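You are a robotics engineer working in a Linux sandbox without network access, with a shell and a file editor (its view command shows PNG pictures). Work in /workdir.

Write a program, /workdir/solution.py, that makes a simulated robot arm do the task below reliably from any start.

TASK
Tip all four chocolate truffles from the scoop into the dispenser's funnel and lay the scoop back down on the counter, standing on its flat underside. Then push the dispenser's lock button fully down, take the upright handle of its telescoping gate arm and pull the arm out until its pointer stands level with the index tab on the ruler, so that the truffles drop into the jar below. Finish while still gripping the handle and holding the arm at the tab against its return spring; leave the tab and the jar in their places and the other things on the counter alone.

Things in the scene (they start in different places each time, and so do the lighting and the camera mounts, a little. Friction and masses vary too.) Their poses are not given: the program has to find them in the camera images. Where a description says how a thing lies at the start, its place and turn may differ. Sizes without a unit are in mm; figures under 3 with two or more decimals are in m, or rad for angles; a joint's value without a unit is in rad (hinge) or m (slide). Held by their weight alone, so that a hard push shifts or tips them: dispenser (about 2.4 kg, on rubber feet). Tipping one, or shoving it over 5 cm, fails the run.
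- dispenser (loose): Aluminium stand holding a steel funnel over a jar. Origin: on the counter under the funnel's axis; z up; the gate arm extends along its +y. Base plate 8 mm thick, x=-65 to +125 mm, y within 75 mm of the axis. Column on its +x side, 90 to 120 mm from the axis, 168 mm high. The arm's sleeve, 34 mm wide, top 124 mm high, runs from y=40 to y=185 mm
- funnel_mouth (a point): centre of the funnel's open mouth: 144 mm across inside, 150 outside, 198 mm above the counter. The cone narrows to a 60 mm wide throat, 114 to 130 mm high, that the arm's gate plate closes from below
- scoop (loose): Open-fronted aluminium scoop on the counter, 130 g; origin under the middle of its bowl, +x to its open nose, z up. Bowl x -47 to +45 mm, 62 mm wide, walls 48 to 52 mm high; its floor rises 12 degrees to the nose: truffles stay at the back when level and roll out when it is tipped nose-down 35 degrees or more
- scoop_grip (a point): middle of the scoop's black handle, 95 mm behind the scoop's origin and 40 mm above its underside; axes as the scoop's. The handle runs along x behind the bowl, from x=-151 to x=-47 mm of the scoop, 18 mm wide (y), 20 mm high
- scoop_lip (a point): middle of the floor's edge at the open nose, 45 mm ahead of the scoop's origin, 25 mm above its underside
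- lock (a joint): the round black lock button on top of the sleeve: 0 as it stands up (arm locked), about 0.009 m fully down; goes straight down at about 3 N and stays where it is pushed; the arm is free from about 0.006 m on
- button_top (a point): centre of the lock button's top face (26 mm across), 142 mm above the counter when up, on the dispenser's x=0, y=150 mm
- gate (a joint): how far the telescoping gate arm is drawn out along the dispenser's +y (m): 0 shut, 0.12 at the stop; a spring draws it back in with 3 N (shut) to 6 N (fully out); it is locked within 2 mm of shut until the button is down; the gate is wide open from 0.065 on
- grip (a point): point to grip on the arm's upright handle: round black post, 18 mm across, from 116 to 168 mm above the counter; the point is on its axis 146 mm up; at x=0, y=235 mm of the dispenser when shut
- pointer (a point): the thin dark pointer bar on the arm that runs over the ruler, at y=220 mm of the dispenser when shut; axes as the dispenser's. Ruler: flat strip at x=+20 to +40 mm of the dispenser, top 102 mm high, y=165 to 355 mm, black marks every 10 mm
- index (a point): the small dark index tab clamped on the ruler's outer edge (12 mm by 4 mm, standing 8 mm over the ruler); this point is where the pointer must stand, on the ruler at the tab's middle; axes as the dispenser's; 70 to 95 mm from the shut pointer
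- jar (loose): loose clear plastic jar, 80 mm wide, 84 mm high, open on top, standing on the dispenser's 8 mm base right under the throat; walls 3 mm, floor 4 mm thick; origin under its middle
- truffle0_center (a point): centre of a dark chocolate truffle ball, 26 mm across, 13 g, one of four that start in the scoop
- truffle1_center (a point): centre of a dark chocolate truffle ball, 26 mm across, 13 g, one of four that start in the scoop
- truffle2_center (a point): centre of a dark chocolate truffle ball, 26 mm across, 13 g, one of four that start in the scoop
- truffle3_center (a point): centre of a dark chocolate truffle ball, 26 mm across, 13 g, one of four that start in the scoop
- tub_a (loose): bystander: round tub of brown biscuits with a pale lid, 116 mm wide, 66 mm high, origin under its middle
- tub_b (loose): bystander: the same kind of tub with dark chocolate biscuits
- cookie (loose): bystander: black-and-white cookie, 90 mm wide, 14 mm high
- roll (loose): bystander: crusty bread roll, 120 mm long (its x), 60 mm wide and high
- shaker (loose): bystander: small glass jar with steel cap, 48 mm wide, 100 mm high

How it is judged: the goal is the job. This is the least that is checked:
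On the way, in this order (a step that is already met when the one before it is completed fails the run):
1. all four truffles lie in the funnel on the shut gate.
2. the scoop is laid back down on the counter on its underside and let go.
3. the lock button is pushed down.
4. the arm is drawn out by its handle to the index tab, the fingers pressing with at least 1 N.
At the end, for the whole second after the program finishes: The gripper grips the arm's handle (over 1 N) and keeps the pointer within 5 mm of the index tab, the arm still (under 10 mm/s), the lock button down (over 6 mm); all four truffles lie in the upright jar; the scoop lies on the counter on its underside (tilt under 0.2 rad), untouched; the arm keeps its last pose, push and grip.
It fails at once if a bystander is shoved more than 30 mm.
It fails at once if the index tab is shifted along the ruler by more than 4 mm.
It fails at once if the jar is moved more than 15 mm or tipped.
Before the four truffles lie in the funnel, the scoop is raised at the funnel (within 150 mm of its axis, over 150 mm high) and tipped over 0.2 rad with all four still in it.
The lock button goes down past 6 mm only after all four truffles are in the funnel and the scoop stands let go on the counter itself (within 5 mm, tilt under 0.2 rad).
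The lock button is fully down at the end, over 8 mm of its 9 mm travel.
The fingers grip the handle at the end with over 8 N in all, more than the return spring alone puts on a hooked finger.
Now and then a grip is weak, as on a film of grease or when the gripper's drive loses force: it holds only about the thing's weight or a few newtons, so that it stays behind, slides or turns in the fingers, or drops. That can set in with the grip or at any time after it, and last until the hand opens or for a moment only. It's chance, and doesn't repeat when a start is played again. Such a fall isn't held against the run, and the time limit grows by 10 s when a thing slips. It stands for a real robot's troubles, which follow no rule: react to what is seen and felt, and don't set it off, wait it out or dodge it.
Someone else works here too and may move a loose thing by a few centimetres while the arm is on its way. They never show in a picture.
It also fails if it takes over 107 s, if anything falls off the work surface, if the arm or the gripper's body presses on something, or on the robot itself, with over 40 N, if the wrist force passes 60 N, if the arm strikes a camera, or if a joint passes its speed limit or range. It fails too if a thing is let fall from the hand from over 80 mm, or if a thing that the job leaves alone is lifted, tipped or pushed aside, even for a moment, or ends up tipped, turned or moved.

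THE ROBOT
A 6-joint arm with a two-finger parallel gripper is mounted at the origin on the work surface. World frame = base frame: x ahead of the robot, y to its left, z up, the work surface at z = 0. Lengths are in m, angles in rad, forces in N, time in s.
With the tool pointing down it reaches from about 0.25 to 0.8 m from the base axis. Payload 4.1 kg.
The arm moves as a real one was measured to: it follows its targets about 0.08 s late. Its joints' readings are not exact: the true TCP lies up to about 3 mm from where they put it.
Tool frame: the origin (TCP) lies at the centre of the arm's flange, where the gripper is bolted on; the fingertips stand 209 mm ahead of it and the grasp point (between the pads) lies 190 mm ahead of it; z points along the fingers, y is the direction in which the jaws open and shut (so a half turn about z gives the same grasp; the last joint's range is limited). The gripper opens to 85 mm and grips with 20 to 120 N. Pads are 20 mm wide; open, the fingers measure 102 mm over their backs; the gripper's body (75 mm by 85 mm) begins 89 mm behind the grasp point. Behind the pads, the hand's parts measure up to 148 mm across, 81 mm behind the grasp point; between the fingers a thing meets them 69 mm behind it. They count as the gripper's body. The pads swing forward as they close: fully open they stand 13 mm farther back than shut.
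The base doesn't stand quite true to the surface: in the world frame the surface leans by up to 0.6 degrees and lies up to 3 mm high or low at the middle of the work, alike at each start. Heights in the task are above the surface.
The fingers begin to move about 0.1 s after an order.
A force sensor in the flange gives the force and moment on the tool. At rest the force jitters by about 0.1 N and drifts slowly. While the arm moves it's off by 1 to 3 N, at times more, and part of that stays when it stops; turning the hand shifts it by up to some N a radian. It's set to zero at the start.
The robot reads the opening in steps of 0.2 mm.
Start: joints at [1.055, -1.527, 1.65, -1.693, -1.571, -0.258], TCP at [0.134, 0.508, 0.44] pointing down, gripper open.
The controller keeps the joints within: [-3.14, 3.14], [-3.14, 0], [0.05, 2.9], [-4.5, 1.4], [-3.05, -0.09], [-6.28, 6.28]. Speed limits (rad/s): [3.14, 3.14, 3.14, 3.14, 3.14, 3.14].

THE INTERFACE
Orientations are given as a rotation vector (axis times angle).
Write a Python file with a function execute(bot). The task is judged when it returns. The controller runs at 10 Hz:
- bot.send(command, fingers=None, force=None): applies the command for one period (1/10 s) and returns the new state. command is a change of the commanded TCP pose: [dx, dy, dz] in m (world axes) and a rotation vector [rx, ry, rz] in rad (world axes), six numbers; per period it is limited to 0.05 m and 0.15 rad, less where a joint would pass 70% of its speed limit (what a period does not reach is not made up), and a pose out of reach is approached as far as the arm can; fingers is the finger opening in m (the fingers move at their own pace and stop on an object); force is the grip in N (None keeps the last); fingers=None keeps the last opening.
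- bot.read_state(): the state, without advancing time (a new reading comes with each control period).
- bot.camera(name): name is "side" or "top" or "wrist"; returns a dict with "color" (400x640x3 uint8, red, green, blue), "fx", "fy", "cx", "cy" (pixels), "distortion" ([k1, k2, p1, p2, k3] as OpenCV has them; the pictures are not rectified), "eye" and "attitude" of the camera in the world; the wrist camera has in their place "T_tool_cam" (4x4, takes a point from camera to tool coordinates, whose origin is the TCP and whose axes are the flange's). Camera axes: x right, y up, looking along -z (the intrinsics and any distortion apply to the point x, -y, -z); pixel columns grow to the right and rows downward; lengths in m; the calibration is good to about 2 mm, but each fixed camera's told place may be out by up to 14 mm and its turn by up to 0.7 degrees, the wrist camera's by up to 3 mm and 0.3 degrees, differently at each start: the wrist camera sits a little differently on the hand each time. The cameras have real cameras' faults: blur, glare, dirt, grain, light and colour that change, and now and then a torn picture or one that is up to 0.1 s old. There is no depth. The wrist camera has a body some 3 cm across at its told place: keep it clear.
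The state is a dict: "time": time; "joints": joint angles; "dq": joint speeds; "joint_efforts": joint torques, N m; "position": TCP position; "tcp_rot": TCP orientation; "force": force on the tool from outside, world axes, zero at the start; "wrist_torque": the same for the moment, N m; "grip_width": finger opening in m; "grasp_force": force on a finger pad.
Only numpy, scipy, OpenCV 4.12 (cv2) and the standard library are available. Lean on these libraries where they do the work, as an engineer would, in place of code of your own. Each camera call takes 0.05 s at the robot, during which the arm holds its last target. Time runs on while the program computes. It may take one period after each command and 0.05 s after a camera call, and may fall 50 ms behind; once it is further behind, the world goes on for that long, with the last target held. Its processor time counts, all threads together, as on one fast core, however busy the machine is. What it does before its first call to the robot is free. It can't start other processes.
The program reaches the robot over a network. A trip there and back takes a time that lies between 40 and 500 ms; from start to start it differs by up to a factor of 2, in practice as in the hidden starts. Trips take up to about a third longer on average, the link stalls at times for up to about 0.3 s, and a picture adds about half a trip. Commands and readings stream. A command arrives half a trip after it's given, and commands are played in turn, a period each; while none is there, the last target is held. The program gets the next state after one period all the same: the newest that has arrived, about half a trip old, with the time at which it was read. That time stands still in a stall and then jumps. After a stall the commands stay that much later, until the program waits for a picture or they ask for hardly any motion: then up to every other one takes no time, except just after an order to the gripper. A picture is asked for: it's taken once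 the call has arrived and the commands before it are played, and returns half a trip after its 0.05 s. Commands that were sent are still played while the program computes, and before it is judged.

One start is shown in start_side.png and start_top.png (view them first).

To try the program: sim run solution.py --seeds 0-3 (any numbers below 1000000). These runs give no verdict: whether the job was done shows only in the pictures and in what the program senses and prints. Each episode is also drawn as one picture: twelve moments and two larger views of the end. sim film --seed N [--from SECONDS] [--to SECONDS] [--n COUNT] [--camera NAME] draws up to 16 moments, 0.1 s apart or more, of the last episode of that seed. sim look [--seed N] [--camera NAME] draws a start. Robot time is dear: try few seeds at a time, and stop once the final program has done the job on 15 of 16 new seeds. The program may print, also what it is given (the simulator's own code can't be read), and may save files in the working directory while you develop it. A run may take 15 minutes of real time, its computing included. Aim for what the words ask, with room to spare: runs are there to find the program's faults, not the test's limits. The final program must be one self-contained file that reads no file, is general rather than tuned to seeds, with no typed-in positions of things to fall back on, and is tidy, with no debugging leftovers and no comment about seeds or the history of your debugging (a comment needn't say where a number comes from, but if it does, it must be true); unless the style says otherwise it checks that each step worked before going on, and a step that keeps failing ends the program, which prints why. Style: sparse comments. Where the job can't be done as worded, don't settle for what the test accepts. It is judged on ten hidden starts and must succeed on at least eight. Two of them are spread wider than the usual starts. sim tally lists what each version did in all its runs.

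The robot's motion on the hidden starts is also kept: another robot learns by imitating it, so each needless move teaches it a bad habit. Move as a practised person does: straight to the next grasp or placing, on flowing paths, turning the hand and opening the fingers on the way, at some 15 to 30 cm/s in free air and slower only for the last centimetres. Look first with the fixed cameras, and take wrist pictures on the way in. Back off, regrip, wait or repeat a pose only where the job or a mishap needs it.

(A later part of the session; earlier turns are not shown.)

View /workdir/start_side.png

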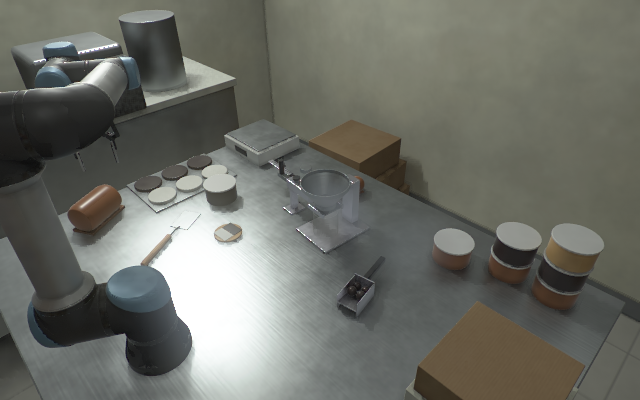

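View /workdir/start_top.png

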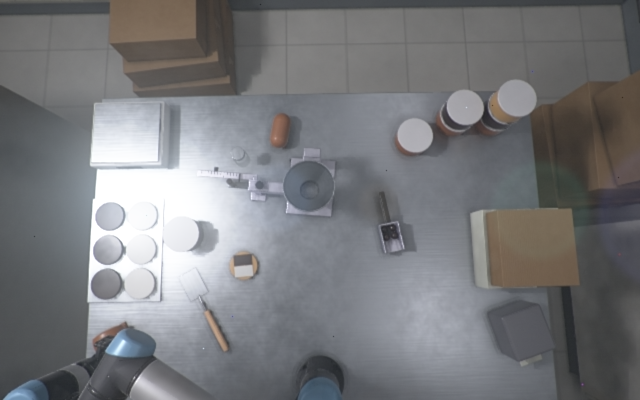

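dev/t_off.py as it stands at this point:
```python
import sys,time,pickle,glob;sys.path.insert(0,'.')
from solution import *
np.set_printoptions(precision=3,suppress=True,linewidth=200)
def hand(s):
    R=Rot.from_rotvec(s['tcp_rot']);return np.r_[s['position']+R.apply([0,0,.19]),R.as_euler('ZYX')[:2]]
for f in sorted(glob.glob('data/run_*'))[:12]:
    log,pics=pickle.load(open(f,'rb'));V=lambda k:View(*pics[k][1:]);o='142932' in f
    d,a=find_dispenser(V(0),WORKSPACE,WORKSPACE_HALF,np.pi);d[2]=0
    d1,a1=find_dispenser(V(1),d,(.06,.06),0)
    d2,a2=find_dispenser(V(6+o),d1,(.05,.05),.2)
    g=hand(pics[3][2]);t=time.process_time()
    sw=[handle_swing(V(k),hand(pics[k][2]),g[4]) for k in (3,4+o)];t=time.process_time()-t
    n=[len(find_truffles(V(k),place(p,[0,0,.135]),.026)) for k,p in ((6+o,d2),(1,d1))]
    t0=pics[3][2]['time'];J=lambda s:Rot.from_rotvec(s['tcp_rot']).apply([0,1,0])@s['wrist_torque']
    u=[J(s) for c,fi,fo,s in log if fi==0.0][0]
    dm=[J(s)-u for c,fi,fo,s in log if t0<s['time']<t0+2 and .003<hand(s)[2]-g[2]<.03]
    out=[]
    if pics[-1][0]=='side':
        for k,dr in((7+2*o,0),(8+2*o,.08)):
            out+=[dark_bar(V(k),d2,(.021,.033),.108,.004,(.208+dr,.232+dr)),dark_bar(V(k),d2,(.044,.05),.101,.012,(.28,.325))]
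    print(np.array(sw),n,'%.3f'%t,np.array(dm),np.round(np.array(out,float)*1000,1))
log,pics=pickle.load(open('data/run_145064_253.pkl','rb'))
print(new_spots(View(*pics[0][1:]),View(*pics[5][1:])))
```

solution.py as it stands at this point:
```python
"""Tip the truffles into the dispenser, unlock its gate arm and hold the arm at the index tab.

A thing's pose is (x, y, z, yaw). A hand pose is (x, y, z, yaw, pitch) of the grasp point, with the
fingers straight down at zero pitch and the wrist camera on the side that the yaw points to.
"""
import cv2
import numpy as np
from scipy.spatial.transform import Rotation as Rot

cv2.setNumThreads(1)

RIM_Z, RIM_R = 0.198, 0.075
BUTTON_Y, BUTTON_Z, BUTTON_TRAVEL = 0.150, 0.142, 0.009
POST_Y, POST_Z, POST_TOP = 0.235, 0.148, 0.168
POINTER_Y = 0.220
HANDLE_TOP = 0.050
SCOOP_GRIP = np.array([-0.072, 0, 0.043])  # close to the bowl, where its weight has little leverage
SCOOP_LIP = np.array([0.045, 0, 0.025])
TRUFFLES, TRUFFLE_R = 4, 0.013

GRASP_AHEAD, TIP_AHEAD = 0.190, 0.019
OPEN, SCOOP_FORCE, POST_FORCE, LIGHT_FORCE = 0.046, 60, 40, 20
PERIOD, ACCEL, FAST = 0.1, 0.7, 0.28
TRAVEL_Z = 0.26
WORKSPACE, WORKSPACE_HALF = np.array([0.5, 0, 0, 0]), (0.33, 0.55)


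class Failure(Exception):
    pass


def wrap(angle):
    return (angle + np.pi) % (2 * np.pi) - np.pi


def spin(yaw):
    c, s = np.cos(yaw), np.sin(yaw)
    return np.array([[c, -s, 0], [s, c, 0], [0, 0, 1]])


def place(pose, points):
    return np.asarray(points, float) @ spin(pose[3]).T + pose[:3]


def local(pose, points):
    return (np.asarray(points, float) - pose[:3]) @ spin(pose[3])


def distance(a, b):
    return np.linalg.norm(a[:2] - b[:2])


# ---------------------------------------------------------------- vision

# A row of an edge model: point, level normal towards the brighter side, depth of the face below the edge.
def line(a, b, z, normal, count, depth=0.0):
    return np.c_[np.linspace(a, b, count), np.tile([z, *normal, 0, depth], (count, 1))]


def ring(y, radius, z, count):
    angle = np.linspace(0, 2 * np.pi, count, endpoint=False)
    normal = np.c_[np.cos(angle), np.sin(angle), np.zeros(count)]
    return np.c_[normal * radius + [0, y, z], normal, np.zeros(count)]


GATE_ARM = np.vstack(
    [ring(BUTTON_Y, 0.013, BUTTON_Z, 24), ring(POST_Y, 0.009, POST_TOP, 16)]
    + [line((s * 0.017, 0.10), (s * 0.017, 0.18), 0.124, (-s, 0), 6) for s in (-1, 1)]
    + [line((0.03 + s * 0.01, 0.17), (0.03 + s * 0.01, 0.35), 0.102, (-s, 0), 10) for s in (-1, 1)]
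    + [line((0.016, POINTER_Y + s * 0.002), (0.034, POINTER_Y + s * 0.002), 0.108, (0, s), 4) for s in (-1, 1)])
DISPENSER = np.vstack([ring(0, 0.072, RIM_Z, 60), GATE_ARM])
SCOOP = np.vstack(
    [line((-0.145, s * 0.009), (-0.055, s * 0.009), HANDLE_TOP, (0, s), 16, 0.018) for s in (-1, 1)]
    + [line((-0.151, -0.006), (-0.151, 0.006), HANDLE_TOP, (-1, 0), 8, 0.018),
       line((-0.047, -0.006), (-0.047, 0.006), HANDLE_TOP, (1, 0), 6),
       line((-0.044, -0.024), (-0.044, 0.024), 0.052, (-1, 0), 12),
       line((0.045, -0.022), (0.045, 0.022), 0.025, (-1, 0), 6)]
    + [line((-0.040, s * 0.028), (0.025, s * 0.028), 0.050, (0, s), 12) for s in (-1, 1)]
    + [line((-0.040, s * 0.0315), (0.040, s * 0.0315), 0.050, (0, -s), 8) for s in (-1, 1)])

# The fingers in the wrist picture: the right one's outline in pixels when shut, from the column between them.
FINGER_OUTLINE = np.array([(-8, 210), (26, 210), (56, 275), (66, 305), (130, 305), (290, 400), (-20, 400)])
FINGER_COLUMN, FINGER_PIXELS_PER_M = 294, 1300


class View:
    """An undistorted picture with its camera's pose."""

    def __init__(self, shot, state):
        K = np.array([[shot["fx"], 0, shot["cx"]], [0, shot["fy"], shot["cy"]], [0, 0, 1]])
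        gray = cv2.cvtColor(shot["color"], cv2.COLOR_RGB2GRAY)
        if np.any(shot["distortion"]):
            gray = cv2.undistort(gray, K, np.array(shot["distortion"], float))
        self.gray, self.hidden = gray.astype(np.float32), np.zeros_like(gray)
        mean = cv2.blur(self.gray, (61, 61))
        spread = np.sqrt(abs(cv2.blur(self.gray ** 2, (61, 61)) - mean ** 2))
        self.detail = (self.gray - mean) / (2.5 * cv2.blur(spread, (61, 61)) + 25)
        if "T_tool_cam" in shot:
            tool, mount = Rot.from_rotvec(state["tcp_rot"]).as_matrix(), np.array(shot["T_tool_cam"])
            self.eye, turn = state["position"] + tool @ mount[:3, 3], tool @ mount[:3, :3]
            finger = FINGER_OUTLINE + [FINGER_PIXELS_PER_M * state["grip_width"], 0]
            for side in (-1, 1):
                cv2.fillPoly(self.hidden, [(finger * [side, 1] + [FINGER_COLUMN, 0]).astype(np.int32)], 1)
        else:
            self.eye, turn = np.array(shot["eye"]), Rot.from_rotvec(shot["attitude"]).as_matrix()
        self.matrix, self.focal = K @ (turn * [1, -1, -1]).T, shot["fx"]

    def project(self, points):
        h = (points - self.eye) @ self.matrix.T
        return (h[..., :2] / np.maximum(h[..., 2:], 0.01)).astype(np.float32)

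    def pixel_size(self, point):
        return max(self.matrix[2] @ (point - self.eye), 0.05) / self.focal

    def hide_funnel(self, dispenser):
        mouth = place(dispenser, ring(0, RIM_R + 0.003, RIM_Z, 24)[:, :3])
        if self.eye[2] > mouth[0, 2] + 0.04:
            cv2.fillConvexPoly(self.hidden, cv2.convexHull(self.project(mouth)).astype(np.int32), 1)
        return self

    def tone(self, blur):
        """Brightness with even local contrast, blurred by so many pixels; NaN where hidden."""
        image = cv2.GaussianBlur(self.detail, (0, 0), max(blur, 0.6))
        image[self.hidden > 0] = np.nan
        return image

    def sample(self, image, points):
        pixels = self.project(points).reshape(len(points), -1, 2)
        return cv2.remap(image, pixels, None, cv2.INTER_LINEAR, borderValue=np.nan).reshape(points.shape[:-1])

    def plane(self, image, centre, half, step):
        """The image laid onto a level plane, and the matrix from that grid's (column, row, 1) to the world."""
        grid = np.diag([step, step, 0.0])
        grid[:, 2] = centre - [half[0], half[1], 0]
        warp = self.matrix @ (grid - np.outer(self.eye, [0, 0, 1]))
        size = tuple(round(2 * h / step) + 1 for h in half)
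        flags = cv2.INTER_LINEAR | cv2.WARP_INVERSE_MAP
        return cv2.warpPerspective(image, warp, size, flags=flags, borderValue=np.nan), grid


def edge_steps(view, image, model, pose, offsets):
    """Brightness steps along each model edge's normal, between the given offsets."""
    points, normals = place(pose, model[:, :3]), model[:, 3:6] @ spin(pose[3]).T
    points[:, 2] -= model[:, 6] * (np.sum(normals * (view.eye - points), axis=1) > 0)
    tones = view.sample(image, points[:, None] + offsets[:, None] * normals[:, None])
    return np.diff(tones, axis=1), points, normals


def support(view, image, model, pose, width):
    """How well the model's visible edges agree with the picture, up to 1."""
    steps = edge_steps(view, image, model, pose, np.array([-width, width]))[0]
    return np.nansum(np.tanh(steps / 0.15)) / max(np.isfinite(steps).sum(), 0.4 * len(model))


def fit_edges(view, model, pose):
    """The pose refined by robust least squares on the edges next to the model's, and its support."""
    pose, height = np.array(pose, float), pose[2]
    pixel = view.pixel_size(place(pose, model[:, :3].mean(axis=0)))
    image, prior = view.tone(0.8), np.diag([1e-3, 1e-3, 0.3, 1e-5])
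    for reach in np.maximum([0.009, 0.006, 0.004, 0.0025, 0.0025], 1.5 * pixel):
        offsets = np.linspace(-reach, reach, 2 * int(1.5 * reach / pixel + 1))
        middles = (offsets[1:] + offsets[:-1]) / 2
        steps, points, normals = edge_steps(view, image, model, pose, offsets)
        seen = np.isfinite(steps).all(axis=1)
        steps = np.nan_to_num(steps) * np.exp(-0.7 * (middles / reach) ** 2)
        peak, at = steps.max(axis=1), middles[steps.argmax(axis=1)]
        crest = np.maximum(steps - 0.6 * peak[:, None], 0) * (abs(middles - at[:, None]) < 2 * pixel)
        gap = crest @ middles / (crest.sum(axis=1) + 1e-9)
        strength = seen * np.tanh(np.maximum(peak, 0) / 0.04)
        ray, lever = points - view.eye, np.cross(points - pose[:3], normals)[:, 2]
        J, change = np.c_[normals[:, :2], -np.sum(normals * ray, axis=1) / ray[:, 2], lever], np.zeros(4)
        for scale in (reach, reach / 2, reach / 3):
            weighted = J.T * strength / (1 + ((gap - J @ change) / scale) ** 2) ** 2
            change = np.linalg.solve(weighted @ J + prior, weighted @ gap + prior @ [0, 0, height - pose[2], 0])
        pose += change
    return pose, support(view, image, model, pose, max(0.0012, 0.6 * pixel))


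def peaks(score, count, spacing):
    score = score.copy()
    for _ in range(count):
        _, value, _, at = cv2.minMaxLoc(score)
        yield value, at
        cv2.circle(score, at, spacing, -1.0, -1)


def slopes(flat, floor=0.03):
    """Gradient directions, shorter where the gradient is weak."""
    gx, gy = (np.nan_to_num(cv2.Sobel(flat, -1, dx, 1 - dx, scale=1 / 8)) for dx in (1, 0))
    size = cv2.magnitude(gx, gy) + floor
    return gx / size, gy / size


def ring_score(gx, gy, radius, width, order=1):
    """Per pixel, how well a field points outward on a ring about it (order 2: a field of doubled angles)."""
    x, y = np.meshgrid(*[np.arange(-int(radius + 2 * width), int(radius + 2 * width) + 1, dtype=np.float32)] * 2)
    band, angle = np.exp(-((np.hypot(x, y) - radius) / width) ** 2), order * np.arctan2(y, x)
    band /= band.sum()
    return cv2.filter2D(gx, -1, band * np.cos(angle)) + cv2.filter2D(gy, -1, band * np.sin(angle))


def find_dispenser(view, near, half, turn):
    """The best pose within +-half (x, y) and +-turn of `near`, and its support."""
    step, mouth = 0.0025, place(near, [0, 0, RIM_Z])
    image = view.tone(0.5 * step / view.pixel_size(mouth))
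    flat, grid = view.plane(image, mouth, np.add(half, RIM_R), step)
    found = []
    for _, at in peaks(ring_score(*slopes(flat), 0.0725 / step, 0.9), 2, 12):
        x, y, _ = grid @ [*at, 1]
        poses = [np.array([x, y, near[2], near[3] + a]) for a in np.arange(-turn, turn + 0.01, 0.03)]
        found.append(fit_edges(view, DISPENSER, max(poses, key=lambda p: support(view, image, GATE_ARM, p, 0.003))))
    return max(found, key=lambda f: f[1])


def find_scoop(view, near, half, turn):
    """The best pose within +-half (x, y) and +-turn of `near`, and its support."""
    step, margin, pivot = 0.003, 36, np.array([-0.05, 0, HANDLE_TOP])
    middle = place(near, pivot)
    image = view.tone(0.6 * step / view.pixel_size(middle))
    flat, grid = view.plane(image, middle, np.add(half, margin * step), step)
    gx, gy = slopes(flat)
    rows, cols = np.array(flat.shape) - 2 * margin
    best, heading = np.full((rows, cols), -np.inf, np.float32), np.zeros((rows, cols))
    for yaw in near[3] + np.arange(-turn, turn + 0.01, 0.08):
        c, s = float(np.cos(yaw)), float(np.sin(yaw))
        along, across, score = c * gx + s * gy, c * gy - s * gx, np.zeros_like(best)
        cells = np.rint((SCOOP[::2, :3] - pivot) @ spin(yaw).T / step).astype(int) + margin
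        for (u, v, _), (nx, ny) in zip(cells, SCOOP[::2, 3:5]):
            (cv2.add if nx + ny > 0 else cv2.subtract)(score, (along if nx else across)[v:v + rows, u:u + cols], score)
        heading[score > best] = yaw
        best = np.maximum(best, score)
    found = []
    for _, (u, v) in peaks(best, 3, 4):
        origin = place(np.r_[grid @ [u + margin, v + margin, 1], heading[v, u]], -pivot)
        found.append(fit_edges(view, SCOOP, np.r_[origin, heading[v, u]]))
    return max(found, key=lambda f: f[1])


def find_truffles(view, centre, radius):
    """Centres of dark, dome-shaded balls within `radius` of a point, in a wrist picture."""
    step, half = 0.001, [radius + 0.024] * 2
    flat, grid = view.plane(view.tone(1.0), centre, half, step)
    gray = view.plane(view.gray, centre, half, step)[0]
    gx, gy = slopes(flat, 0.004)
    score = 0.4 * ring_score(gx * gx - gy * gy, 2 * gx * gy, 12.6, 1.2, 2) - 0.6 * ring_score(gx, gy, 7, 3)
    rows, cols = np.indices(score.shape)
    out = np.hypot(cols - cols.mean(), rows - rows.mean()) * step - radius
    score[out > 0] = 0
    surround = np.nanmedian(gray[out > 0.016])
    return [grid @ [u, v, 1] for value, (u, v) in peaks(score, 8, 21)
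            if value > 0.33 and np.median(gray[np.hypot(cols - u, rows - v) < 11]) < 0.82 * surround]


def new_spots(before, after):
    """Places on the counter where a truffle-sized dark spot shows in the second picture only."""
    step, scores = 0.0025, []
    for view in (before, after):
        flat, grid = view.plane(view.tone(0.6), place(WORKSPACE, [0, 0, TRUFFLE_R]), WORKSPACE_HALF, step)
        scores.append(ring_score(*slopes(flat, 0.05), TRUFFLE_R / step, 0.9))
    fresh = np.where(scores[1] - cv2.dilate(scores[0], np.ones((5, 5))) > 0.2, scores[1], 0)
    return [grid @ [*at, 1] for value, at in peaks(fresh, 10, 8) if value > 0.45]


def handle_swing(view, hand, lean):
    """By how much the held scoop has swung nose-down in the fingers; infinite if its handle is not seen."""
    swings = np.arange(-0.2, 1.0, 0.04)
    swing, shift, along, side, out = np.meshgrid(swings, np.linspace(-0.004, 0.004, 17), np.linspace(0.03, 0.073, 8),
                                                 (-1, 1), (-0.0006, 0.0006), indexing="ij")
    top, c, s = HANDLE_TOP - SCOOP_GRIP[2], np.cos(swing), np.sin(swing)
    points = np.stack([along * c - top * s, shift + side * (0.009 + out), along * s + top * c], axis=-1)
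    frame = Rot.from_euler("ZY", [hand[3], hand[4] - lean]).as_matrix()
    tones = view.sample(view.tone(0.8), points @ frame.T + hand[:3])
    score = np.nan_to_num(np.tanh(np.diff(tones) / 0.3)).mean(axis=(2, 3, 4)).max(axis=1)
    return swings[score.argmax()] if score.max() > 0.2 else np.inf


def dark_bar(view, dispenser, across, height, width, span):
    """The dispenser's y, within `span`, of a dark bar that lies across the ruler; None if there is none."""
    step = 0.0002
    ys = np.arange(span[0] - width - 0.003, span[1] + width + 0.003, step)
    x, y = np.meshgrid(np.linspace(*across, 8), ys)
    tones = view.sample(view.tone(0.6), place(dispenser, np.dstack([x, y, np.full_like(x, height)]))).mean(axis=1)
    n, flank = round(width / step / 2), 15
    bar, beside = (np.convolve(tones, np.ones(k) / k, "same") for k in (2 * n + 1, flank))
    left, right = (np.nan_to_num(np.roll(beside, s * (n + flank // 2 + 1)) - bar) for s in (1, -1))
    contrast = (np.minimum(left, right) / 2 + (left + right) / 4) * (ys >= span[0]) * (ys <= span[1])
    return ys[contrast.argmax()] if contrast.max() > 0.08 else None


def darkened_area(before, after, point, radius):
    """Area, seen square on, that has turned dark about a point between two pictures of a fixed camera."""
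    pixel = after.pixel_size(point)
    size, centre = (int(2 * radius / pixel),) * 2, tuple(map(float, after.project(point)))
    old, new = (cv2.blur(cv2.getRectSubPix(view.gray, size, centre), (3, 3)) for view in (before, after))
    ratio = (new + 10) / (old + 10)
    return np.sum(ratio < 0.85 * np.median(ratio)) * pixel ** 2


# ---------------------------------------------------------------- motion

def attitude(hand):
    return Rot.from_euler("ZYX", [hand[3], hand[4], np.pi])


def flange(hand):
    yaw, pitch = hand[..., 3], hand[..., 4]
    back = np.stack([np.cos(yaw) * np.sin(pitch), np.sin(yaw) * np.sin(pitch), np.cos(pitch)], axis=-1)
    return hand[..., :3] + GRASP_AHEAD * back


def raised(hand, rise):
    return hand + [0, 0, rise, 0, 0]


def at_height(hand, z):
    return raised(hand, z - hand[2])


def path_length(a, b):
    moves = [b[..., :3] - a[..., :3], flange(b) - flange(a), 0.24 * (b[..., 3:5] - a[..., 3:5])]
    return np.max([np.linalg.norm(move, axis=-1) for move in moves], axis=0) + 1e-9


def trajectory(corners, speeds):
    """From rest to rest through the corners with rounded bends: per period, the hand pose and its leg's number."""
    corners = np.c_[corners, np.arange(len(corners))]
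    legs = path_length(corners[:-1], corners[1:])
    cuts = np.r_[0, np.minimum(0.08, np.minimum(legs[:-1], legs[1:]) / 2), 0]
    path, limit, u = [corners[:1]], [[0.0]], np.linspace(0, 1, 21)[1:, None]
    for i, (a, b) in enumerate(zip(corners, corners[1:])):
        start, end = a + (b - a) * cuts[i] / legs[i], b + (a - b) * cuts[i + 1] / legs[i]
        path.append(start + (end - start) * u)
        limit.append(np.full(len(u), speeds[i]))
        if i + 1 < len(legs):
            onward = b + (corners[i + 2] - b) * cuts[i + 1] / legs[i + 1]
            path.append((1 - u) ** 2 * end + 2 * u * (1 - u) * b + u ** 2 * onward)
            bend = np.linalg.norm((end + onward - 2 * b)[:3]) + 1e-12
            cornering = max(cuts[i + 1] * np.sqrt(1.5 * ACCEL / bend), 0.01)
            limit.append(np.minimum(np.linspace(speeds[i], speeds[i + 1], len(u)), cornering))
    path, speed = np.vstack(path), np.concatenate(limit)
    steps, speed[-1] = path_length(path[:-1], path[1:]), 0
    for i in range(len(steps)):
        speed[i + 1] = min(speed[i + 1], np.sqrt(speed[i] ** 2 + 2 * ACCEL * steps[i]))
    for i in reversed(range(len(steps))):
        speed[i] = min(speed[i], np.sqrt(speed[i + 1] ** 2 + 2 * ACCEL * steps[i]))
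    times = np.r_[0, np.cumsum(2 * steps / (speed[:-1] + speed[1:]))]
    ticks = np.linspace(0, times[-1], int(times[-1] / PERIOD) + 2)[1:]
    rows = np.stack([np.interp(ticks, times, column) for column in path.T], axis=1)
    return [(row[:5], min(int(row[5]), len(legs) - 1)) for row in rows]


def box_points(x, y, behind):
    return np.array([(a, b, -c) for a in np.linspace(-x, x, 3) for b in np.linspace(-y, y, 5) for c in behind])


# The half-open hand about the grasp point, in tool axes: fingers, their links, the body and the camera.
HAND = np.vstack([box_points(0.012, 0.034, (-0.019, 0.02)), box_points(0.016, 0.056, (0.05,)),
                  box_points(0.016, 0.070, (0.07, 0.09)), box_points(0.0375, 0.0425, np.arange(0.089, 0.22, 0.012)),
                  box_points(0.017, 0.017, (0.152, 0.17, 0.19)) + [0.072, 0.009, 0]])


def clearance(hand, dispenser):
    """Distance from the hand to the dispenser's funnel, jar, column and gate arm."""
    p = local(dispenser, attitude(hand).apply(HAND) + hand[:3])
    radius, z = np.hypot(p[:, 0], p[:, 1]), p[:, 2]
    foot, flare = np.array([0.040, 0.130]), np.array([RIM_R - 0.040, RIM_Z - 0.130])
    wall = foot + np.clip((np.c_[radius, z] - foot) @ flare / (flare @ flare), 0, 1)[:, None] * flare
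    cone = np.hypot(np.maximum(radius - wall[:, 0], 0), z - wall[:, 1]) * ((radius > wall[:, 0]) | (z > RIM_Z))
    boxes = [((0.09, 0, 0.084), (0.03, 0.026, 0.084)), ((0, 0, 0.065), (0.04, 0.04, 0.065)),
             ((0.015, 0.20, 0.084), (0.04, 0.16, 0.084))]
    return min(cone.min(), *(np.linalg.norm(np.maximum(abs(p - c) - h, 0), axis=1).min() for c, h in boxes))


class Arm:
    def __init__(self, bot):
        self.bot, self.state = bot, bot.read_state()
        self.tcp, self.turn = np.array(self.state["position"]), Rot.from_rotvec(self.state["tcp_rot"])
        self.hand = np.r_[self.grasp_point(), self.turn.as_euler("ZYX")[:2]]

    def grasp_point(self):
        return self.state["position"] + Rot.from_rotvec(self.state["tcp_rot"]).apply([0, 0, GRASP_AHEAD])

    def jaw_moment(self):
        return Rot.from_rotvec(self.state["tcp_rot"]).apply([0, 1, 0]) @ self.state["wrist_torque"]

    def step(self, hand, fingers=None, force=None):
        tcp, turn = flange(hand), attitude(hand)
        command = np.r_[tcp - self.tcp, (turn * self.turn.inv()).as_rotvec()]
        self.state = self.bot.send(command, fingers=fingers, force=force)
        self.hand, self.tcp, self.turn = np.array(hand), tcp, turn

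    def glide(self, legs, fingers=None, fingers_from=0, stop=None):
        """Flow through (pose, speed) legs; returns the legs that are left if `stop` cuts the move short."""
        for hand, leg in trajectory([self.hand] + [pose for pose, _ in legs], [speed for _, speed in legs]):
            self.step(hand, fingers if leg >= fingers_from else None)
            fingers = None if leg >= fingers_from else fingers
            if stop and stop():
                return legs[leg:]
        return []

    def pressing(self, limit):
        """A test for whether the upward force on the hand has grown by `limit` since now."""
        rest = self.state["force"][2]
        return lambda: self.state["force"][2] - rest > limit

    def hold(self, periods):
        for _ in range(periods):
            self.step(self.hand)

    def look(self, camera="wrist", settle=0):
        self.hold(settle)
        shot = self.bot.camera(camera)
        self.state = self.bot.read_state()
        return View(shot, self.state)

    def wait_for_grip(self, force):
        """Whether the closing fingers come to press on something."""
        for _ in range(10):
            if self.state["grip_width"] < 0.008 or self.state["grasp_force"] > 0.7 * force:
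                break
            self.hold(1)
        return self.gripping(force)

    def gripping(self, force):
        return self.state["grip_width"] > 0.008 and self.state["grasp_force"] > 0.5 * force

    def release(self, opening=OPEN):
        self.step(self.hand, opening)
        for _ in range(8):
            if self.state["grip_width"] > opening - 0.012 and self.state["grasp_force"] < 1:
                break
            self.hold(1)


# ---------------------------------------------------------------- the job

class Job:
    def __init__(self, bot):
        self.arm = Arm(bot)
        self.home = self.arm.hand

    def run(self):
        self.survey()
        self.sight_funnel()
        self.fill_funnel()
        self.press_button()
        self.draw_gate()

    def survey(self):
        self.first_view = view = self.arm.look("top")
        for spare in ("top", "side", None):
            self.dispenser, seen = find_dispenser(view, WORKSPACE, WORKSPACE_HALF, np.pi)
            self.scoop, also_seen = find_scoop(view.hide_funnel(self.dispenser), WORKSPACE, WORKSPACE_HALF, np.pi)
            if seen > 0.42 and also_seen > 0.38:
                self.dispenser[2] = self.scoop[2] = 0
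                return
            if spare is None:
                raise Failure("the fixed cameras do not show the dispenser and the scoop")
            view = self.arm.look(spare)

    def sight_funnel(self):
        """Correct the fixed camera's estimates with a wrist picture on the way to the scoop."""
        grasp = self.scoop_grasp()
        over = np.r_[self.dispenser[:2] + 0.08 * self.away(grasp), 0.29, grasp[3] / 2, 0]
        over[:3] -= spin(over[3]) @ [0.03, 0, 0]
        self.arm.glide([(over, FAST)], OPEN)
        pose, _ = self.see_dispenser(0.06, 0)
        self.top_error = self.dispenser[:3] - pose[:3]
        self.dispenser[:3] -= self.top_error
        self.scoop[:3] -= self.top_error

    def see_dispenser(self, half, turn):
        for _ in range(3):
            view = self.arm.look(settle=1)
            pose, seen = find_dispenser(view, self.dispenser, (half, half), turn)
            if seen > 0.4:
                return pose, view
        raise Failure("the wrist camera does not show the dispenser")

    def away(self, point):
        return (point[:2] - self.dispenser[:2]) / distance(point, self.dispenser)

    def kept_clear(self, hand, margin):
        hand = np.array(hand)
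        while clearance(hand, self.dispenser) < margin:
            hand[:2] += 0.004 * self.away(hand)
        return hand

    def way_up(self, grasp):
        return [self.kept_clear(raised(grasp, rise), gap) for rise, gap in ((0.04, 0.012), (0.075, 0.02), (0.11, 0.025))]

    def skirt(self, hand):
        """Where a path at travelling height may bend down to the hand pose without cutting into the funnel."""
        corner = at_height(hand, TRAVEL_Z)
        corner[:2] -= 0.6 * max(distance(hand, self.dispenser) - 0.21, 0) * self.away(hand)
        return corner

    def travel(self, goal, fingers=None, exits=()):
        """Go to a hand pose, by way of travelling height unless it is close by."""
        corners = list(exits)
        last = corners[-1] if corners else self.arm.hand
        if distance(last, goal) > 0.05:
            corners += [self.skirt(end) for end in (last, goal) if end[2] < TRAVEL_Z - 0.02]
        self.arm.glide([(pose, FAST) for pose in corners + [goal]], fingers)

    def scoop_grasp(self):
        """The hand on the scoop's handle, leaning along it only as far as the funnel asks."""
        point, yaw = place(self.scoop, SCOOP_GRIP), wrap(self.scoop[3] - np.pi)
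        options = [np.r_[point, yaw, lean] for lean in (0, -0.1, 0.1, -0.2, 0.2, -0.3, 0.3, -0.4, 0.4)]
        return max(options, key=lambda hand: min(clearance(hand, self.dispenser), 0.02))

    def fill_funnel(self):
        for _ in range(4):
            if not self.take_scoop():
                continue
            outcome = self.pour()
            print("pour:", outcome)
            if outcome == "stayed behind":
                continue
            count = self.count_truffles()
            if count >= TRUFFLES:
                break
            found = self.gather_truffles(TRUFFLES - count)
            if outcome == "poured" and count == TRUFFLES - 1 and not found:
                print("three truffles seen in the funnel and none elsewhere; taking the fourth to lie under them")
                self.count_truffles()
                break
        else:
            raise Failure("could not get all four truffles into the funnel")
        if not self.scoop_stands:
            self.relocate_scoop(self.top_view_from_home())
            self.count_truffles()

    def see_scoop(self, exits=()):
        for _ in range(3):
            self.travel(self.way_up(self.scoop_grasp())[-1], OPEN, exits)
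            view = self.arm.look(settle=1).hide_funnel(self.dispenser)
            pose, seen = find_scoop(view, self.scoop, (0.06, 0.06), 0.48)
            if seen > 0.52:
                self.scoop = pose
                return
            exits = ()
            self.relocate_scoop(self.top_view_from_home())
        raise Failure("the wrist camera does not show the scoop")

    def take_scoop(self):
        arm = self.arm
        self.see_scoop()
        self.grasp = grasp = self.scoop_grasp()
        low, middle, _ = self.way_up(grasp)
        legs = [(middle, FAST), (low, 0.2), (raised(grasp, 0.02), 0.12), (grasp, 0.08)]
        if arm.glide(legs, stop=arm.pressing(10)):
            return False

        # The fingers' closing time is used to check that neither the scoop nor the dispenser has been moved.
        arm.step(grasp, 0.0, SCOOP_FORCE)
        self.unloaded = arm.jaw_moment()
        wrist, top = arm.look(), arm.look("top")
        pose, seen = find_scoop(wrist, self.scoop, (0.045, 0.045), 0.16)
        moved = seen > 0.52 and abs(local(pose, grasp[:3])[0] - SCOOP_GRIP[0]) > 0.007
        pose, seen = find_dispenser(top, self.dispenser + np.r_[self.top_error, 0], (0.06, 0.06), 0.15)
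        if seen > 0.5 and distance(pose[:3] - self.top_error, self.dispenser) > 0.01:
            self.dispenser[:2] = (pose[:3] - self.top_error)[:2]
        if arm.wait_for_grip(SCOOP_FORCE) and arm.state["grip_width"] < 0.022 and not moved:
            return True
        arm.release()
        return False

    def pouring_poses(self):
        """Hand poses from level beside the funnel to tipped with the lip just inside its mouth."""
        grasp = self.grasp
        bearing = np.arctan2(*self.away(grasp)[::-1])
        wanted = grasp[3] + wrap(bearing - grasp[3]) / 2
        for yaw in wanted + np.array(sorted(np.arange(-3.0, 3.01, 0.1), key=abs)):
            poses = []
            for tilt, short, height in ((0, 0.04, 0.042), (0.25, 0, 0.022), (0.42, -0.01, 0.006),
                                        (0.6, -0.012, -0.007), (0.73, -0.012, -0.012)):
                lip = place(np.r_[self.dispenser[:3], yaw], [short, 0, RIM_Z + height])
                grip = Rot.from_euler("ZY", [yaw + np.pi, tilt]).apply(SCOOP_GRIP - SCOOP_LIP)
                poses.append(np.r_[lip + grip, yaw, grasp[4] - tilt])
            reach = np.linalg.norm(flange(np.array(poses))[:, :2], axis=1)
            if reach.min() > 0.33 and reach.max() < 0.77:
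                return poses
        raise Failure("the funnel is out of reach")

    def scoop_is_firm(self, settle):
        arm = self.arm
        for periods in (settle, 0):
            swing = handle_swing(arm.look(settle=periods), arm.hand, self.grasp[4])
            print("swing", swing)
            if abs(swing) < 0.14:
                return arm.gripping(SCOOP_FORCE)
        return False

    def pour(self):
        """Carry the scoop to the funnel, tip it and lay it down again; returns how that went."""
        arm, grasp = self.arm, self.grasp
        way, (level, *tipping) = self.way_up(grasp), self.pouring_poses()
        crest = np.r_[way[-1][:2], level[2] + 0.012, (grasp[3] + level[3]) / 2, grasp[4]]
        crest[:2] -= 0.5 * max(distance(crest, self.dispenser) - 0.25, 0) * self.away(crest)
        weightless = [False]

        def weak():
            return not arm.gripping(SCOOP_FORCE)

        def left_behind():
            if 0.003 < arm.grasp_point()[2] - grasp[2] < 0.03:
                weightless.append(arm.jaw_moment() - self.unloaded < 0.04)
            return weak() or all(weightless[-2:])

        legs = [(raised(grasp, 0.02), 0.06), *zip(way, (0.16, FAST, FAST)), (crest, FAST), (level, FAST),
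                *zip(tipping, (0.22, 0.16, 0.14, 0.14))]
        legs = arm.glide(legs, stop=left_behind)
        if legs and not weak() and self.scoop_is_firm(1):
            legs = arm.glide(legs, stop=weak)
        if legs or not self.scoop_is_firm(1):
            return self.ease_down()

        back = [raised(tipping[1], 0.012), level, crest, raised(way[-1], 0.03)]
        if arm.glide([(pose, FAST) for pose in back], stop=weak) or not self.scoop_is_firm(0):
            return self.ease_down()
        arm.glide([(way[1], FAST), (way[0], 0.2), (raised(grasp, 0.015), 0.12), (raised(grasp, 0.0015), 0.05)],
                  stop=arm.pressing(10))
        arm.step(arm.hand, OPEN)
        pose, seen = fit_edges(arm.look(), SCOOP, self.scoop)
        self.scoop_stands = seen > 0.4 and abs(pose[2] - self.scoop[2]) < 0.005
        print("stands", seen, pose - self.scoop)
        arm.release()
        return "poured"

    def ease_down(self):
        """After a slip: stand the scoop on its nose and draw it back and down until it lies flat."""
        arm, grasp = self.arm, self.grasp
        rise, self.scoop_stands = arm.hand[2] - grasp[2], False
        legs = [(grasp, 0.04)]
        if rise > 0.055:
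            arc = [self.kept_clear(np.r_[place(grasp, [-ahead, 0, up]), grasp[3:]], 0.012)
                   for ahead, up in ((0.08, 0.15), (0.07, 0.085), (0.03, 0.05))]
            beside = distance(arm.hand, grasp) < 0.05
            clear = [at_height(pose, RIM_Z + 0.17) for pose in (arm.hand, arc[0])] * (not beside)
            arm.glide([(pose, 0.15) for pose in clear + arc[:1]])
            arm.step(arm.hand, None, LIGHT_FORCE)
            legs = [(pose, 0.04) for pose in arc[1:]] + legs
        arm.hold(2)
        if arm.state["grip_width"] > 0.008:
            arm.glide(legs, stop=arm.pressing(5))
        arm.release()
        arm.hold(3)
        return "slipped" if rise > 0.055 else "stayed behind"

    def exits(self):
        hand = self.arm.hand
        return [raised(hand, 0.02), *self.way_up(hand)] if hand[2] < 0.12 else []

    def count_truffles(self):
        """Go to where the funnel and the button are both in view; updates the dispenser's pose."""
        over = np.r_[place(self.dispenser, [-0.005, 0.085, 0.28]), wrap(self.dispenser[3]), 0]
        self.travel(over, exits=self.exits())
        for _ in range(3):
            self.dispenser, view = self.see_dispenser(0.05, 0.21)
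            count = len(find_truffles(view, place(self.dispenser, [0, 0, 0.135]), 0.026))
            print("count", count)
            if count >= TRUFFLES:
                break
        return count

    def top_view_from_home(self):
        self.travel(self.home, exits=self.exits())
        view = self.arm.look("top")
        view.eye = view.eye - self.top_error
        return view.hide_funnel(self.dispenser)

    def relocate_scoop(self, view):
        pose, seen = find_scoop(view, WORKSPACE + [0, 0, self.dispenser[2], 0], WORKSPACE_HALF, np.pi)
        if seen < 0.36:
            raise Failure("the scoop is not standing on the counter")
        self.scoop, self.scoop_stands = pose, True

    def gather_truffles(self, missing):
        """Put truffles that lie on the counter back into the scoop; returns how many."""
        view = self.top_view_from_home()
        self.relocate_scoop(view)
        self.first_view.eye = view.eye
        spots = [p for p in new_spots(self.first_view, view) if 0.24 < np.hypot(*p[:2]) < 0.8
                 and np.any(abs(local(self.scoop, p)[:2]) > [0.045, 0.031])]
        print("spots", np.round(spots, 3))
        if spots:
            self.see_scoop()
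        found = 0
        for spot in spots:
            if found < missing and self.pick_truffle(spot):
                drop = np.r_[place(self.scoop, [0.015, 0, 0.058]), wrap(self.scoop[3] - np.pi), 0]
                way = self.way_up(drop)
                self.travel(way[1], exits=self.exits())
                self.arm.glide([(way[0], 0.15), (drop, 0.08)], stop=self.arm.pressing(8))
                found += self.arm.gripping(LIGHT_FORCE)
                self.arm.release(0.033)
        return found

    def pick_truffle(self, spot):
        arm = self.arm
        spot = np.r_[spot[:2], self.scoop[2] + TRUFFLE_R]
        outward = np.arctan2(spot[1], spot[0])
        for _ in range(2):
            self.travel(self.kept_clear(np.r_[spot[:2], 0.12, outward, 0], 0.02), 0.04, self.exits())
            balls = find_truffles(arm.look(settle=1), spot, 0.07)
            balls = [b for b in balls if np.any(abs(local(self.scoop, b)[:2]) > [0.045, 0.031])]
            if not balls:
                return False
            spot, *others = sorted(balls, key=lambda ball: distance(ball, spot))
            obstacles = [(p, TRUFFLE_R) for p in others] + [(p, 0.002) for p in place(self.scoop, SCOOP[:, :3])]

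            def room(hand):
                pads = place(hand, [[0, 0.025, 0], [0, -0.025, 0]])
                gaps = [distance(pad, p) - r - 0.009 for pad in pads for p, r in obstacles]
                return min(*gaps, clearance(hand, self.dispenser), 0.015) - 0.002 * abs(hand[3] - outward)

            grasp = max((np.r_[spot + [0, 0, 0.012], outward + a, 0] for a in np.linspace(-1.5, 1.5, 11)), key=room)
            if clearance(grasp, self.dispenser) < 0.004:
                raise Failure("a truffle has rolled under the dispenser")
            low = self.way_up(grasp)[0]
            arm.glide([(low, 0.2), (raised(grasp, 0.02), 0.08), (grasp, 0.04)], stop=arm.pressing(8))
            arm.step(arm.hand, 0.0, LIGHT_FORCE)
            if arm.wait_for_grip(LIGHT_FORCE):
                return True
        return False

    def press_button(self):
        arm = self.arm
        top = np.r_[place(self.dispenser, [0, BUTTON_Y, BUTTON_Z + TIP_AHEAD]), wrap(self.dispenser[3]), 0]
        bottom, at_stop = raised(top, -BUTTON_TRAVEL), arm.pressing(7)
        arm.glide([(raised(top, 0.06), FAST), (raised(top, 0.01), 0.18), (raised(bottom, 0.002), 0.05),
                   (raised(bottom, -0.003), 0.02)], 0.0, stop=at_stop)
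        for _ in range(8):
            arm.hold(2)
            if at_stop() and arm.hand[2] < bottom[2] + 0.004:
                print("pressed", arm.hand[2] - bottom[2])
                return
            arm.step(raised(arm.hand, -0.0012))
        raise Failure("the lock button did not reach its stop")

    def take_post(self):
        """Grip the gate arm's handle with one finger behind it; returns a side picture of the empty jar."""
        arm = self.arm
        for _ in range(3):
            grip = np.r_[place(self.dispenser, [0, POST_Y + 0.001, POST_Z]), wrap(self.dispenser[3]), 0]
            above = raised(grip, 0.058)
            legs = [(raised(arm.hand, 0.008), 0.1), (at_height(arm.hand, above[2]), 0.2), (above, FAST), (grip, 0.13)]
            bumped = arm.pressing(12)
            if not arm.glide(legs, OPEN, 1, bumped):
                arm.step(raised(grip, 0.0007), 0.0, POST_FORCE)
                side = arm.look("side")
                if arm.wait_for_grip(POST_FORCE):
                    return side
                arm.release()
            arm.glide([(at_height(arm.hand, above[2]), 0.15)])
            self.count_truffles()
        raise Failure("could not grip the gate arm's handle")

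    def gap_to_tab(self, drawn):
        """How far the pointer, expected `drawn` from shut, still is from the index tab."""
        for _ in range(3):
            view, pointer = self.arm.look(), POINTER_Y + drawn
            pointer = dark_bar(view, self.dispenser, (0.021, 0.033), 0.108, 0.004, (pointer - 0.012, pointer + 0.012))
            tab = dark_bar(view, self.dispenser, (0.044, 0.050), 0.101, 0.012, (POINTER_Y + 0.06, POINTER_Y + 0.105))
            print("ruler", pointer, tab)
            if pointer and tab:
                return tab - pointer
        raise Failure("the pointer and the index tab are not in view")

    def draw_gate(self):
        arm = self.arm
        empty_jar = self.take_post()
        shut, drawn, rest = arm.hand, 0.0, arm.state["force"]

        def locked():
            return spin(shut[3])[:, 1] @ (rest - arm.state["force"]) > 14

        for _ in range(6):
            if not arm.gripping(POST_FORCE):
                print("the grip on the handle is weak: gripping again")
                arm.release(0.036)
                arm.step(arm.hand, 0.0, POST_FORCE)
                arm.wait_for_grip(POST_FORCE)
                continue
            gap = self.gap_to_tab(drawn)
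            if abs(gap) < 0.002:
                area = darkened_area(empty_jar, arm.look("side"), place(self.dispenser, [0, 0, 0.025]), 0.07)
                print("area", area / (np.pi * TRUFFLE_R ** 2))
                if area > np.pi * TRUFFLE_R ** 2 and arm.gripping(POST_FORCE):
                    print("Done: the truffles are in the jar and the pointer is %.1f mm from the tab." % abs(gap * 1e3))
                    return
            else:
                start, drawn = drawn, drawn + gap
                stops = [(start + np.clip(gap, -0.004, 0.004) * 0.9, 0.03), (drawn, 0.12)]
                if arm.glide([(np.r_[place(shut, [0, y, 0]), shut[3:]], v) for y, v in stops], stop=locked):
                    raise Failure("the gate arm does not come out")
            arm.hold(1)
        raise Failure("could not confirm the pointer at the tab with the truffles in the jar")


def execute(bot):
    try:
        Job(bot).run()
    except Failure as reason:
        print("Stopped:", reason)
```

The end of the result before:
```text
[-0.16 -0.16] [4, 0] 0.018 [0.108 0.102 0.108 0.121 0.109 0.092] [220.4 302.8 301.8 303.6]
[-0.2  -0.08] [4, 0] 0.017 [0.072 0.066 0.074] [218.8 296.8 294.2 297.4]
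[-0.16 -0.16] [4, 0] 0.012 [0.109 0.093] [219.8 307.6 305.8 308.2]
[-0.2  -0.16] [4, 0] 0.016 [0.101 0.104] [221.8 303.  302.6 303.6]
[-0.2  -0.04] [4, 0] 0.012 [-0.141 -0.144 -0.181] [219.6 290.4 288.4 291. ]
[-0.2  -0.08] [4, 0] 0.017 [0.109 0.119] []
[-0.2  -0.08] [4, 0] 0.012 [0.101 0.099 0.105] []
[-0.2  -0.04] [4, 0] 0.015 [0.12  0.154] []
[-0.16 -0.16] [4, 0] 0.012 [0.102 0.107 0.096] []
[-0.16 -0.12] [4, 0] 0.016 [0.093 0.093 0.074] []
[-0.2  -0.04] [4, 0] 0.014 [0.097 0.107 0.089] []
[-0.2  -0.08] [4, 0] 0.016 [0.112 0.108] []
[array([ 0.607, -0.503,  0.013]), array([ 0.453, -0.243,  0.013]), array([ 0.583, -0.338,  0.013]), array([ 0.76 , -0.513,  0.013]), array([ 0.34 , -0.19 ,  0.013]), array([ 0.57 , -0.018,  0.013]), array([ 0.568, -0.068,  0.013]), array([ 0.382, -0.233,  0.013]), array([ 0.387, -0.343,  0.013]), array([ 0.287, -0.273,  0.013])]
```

```bash
cd /workdir; python3 - <<'E'
s=open('solution.py').read()
s=s.replace("top, c, s = HANDLE_TOP - SCOOP_GRIP[2], np.cos(swing), np.sin(swing)","top, c, s = HANDLE_TOP - 0.004 - SCOOP_GRIP[2], np.cos(swing), np.sin(swing)").replace("side * (0.009 + out)","side * (0.0088 + out)").replace("np.arange(-0.2, 1.0, 0.04)","np.arange(-0.24, 1.0, 0.04)")
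s=s.replace('''            if 0.003 < arm.grasp_point()[2] - grasp[2] < 0.03:''','''            if grasp[4] == 0 and 0.003 < arm.grasp_point()[2] - grasp[2] < 0.03:''')
s=s.replace('''        legs = arm.glide(legs, stop=left_behind)
        if legs and not weak() and self.scoop_is_firm(1):
            legs = arm.glide(legs, stop=weak)
        if legs or not self.scoop_is_firm(1):
''','''        if arm.glide(legs, stop=left_behind) or not self.scoop_is_firm(1):
''').replace("if abs(swing) < 0.14:","if swing < 0.2:")
s=s.replace('''returns the legs that are left if `stop` cuts the move short."""''','''returns whether `stop` cut the move short."""''').replace("return legs[leg:]\n        return []","return True\n        return False")
open('solution.py','w').write(s)
E
python3 dev/t_off.py | cut -c1-40
cat > dev/mk.sh <<'E'
cat solution.py dev/wrap.py $1 > dev/try.py
E
cat > dev/pouronly.py <<'E'
Job.press_button=lambda s:None
Job.draw_gate=lambda s:None
E
sh dev/mk.sh dev/pouronly.py; sim run dev/try.py --seeds 11,12,27 | grep -v drawn; sim tally | tail -2
```

```text
[-0.04 -0.08] [4, 0] 0.014 [0.108 0.102 
[-0.16  0.08] [4, 0] 0.014 [0.072 0.066 
[-0.08 -0.04] [4, 0] 0.010 [0.109 0.093]
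[0.   0.04] [4, 0] 0.015 [0.101 0.104] [
[-0.04  0.08] [4, 0] 0.010 [-0.141 -0.14
[-0.24  0.12] [4, 0] 0.014 [0.109 0.119]
[-0.12  0.04] [4, 0] 0.011 [0.101 0.099 
[-0.08  0.04] [4, 0] 0.012 [0.12  0.154]
[-0.04  0.04] [4, 0] 0.014 [0.102 0.107 
[-0.04  0.  ] [4, 0] 0.011 [0.093 0.093 
[-0.08  0.08] [4, 0] 0.011 [0.097 0.107 
[-0.12  0.12] [4, 0] 0.012 [0.112 0.108]
[array([ 0.607, -0.503,  0.013]), array(
seed 11: ran (18.17 s, 0.12 s of it while the program computed)
  peaks (forces smoothed over 0.04 s; joint_speed as a share of its limit): {'wrist_N': 4.48, 'joint_speed': 0.43}
  printed:
    swing 0.040000000000000036
    swing 0.040000000000000036
    stands 0.7889456 [-0.00035259 -0.00133696  0.00097792  0.00148744]
    pour: poured
    count 4
    LOG /workdir/data/run_149640_253.pkl
seed 12: ran (18.82 s, 0.13 s of it while the program computed)
  peaks (forces smoothed over 0.04 s; joint_speed as a share of its limit): {'wrist_N': 5.8, 'joint_speed': 0.42}
  printed:
    swing -0.07999999999999996
    swing 0.08000000000000007
    stands 0.9108883170194404 [-2.31251092e-06  1.58693422e-03  1.91724383e-04 -1.05261142e-02]
    pour: poured
    count 4
    LOG /workdir/data/run_149658_898.pkl
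seed 27: ran (18.8 s, 0.13 s of it while the program computed)
  peaks (forces smoothed over 0.04 s; joint_speed as a share of its limit): {'wrist_N': 5.98, 'joint_speed': 0.56}
  printed:
    swing 5.551115123125783e-17
    swing 0.1600000000000001
    stands 0.8927408 [ 0.0007204  -0.00206491 -0.00015622  0.00249909]
    pour: poured
    count 4
    LOG /workdir/data/run_149661_796.pkl
3 run
version 6, dev/try.py: 3 runs, on seeds 11-12,27; peak wrist force 6 N, highest fall 55 mm, largest shift of a thing to be left alone 0 mm
The program as it stands hasn't run.
```

```bash
cd /workdir; echo "# b" >> dev/try.py; sim run dev/try.py --seeds 1,2,3,29 | grep -v drawn; sim tally | tail -2
```

```text
seed 1: ran (19.18 s, 0.13 s of it while the program computed)
  peaks (forces smoothed over 0.04 s; joint_speed as a share of its limit): {'wrist_N': 3.88, 'joint_speed': 0.4}
  printed:
    swing 0.040000000000000036
    swing 0.08000000000000007
    stands 0.9521133786156064 [ 0.00079058  0.00407631  0.00058793 -0.01436902]
    pour: poured
    count 4
    LOG /workdir/data/run_150083_411.pkl
seed 2: ran (17.92 s, 0.14 s of it while the program computed)
  peaks (forces smoothed over 0.04 s; joint_speed as a share of its limit): {'wrist_N': 4.08, 'joint_speed': 0.45}
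  printed:
    swing 0.040000000000000036
    swing 5.551115123125783e-17
    stands 0.64559984 [-1.75764798e-04 -6.71414961e-04  6.95936873e-04 -2.01345737e-06]
    pour: poured
    count 4
    LOG /workdir/data/run_150076_945.pkl
seed 3: ran (18.56 s, 0.14 s of it while the program computed)
  peaks (forces smoothed over 0.04 s; joint_speed as a share of its limit): {'wrist_N': 5.47, 'joint_speed': 0.45}
  printed:
    swing -0.07999999999999996
    swing 0.040000000000000036
    stands 0.916825418886931 [-7.33938417e-05  3.81275700e-04  1.73628725e-04 -3.24445039e-03]
    pour: poured
    count 4
    LOG /workdir/data/run_150075_39.pkl
seed 29: ran (19.36 s, 0.15 s of it while the program computed)
  peaks (forces smoothed over 0.04 s; joint_speed as a share of its limit): {'wrist_N': 4.14, 'joint_speed': 0.58}
  printed:
    swing 0.08000000000000007
    swing -0.03999999999999995
    stands 0.8199119567871094 [ 0.00017511  0.00018903 -0.00021893  0.00209092]
    pour: poured
    count 4
    LOG /workdir/data/run_150094_22.pkl
4 run
version 7, dev/try.py: 4 runs, on seeds 1-3,29; peak wrist force 6 N, highest fall 53 mm, largest shift of a thing to be left alone 0 mm
The program as it stands hasn't run.
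```

```bash
cd /workdir; sh dev/mk.sh; sed -i 's/(drawn, 0.12)\]/(drawn, 0.025)]/' dev/try.py; sim run dev/try.py --seeds 13,14,15 | grep -v drawn;  sh dev/mk.sh; sim run dev/try.py --seeds 16,17,18 | grep -v drawn; sim tally | tail -3
```

```text
seed 13: ran (27.57 s, 0.15 s of it while the program computed)
  peaks (forces smoothed over 0.04 s; joint_speed as a share of its limit): {'wrist_N': 9.75, 'joint_speed': 0.37}
  printed:
    swing 0.040000000000000036
    swing 0.040000000000000036
    stands 0.800835 [-0.00097162 -0.00127828  0.0005302  -0.00081226]
    pour: poured
    count 4
    pressed -0.0030000000000000027
    ruler 0.2186000000000005 0.3123999999999948
    ruler 0.31139999999999246 0.3131999999999947
    area 9.907502940287287
    Done: the truffles are in the jar and the pointer is 1.8 mm from the tab.
    LOG /workdir/data/run_150665_820.pkl
seed 14: ran (27.78 s, 0.13 s of it while the program computed)
  peaks (forces smoothed over 0.04 s; joint_speed as a share of its limit): {'wrist_N': 9.67, 'joint_speed': 0.44}
  printed:
    swing -0.03999999999999995
    swing 0.08000000000000007
    stands 0.91066813 [-0.0003339  -0.00041148  0.0005491  -0.00216832]
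    pour: poured
    count 4
    pressed -0.0030000000000000027
    ruler 0.22200000000000059 0.301199999999996
    ruler 0.3007999999999932 0.30179999999999596
    area 6.4212796413580735
    Done: the truffles are in the jar and the pointer is 1.0 mm from the tab.
    LOG /workdir/data/run_150685_556.pkl
seed 15: ran (27.96 s, 0.14 s of it while the program computed)
  peaks (forces smoothed over 0.04 s; joint_speed as a share of its limit): {'wrist_N': 10.64, 'joint_speed': 0.42}
  printed:
    swing 0.1200000000000001
    swing 5.551115123125783e-17
    stands 0.7017737543860147 [-0.00062381  0.00471575  0.0003668  -0.01480693]
    pour: poured
    count 4
    pressed -0.004200000000000009
    ruler 0.22420000000000065 0.30079999999999607
    ruler 0.3019999999999927 0.301599999999996
    area 6.170883173696715
    Done: the truffles are in the jar and the pointer is 0.4 mm from the tab.
    LOG /workdir/data/run_150676_446.pkl
3 run
seed 16: ran (24.04 s, 0.12 s of it while the program computed)
  peaks (forces smoothed over 0.04 s; joint_speed as a share of its limit): {'wrist_N': 10.97, 'joint_speed': 0.46}
  printed:
    swing 5.551115123125783e-17
    swing 0.040000000000000036
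    stands 0.7890625 [ 6.24670476e-05  1.80741612e-03  8.56167550e-04 -1.08429386e-02]
    pour: poured
    count 4
    pressed -0.004200000000000009
    ruler 0.2222000000000006 0.29199999999999704
    ruler 0.2917999999999941 0.29299999999999693
    area 4.954247016976195
    Done: the truffles are in the jar and the pointer is 1.2 mm from the tab.
    LOG /workdir/data/run_151024_649.pkl
seed 17: ran (28.61 s, 0.14 s of it while the program computed)
  peaks (forces smoothed over 0.04 s; joint_speed as a share of its limit): {'wrist_N': 11.44, 'joint_speed': 0.45}
  printed:
    pour: stayed behind
    swing 0.040000000000000036
    swing -0.03999999999999995
    stands 0.880824225289481 [ 0.00087239  0.00220767  0.00043967 -0.01650083]
    pour: poured
    count 4
    pressed -0.004200000000000009
    ruler 0.21980000000000052 0.3079999999999953
    ruler 0.3087999999999926 0.30919999999999515
    area 6.78641448704977
    Done: the truffles are in the jar and the pointer is 0.4 mm from the tab.
    LOG /workdir/data/run_151128_923.pkl
seed 18: ran (27.75 s, 0.12 s of it while the program computed)
  peaks (forces smoothed over 0.04 s; joint_speed as a share of its limit): {'wrist_N': 10.07, 'joint_speed': 0.36}
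  printed:
    swing 0.1200000000000001
    swing 0.08000000000000007
    stands 0.8935824584960937 [-4.21709854e-05  1.74207452e-04  9.01948879e-04 -4.83876870e-03]
    pour: poured
    count 4
    pressed -0.007800000000000029
    ruler 0.22120000000000056 0.301199999999996
    ruler 0.3007999999999933 0.3031999999999958
    ruler 0.3031999999999958 0.3031999999999958
    area 4.813246104678782
    Done: the truffles are in the jar and the pointer is 0.0 mm from the tab.
    LOG /workdir/data/run_151085_428.pkl
3 run
version 8, dev/try.py: 3 runs, on seeds 13-15; peak wrist force 11 N, highest fall 103 mm, largest shift of a thing to be left alone 2 mm
version 9, dev/try.py: 3 runs, on seeds 16-18; peak wrist force 11 N, highest fall 79 mm, largest shift of a thing to be left alone 2 mm
The program as it stands hasn't run.
```

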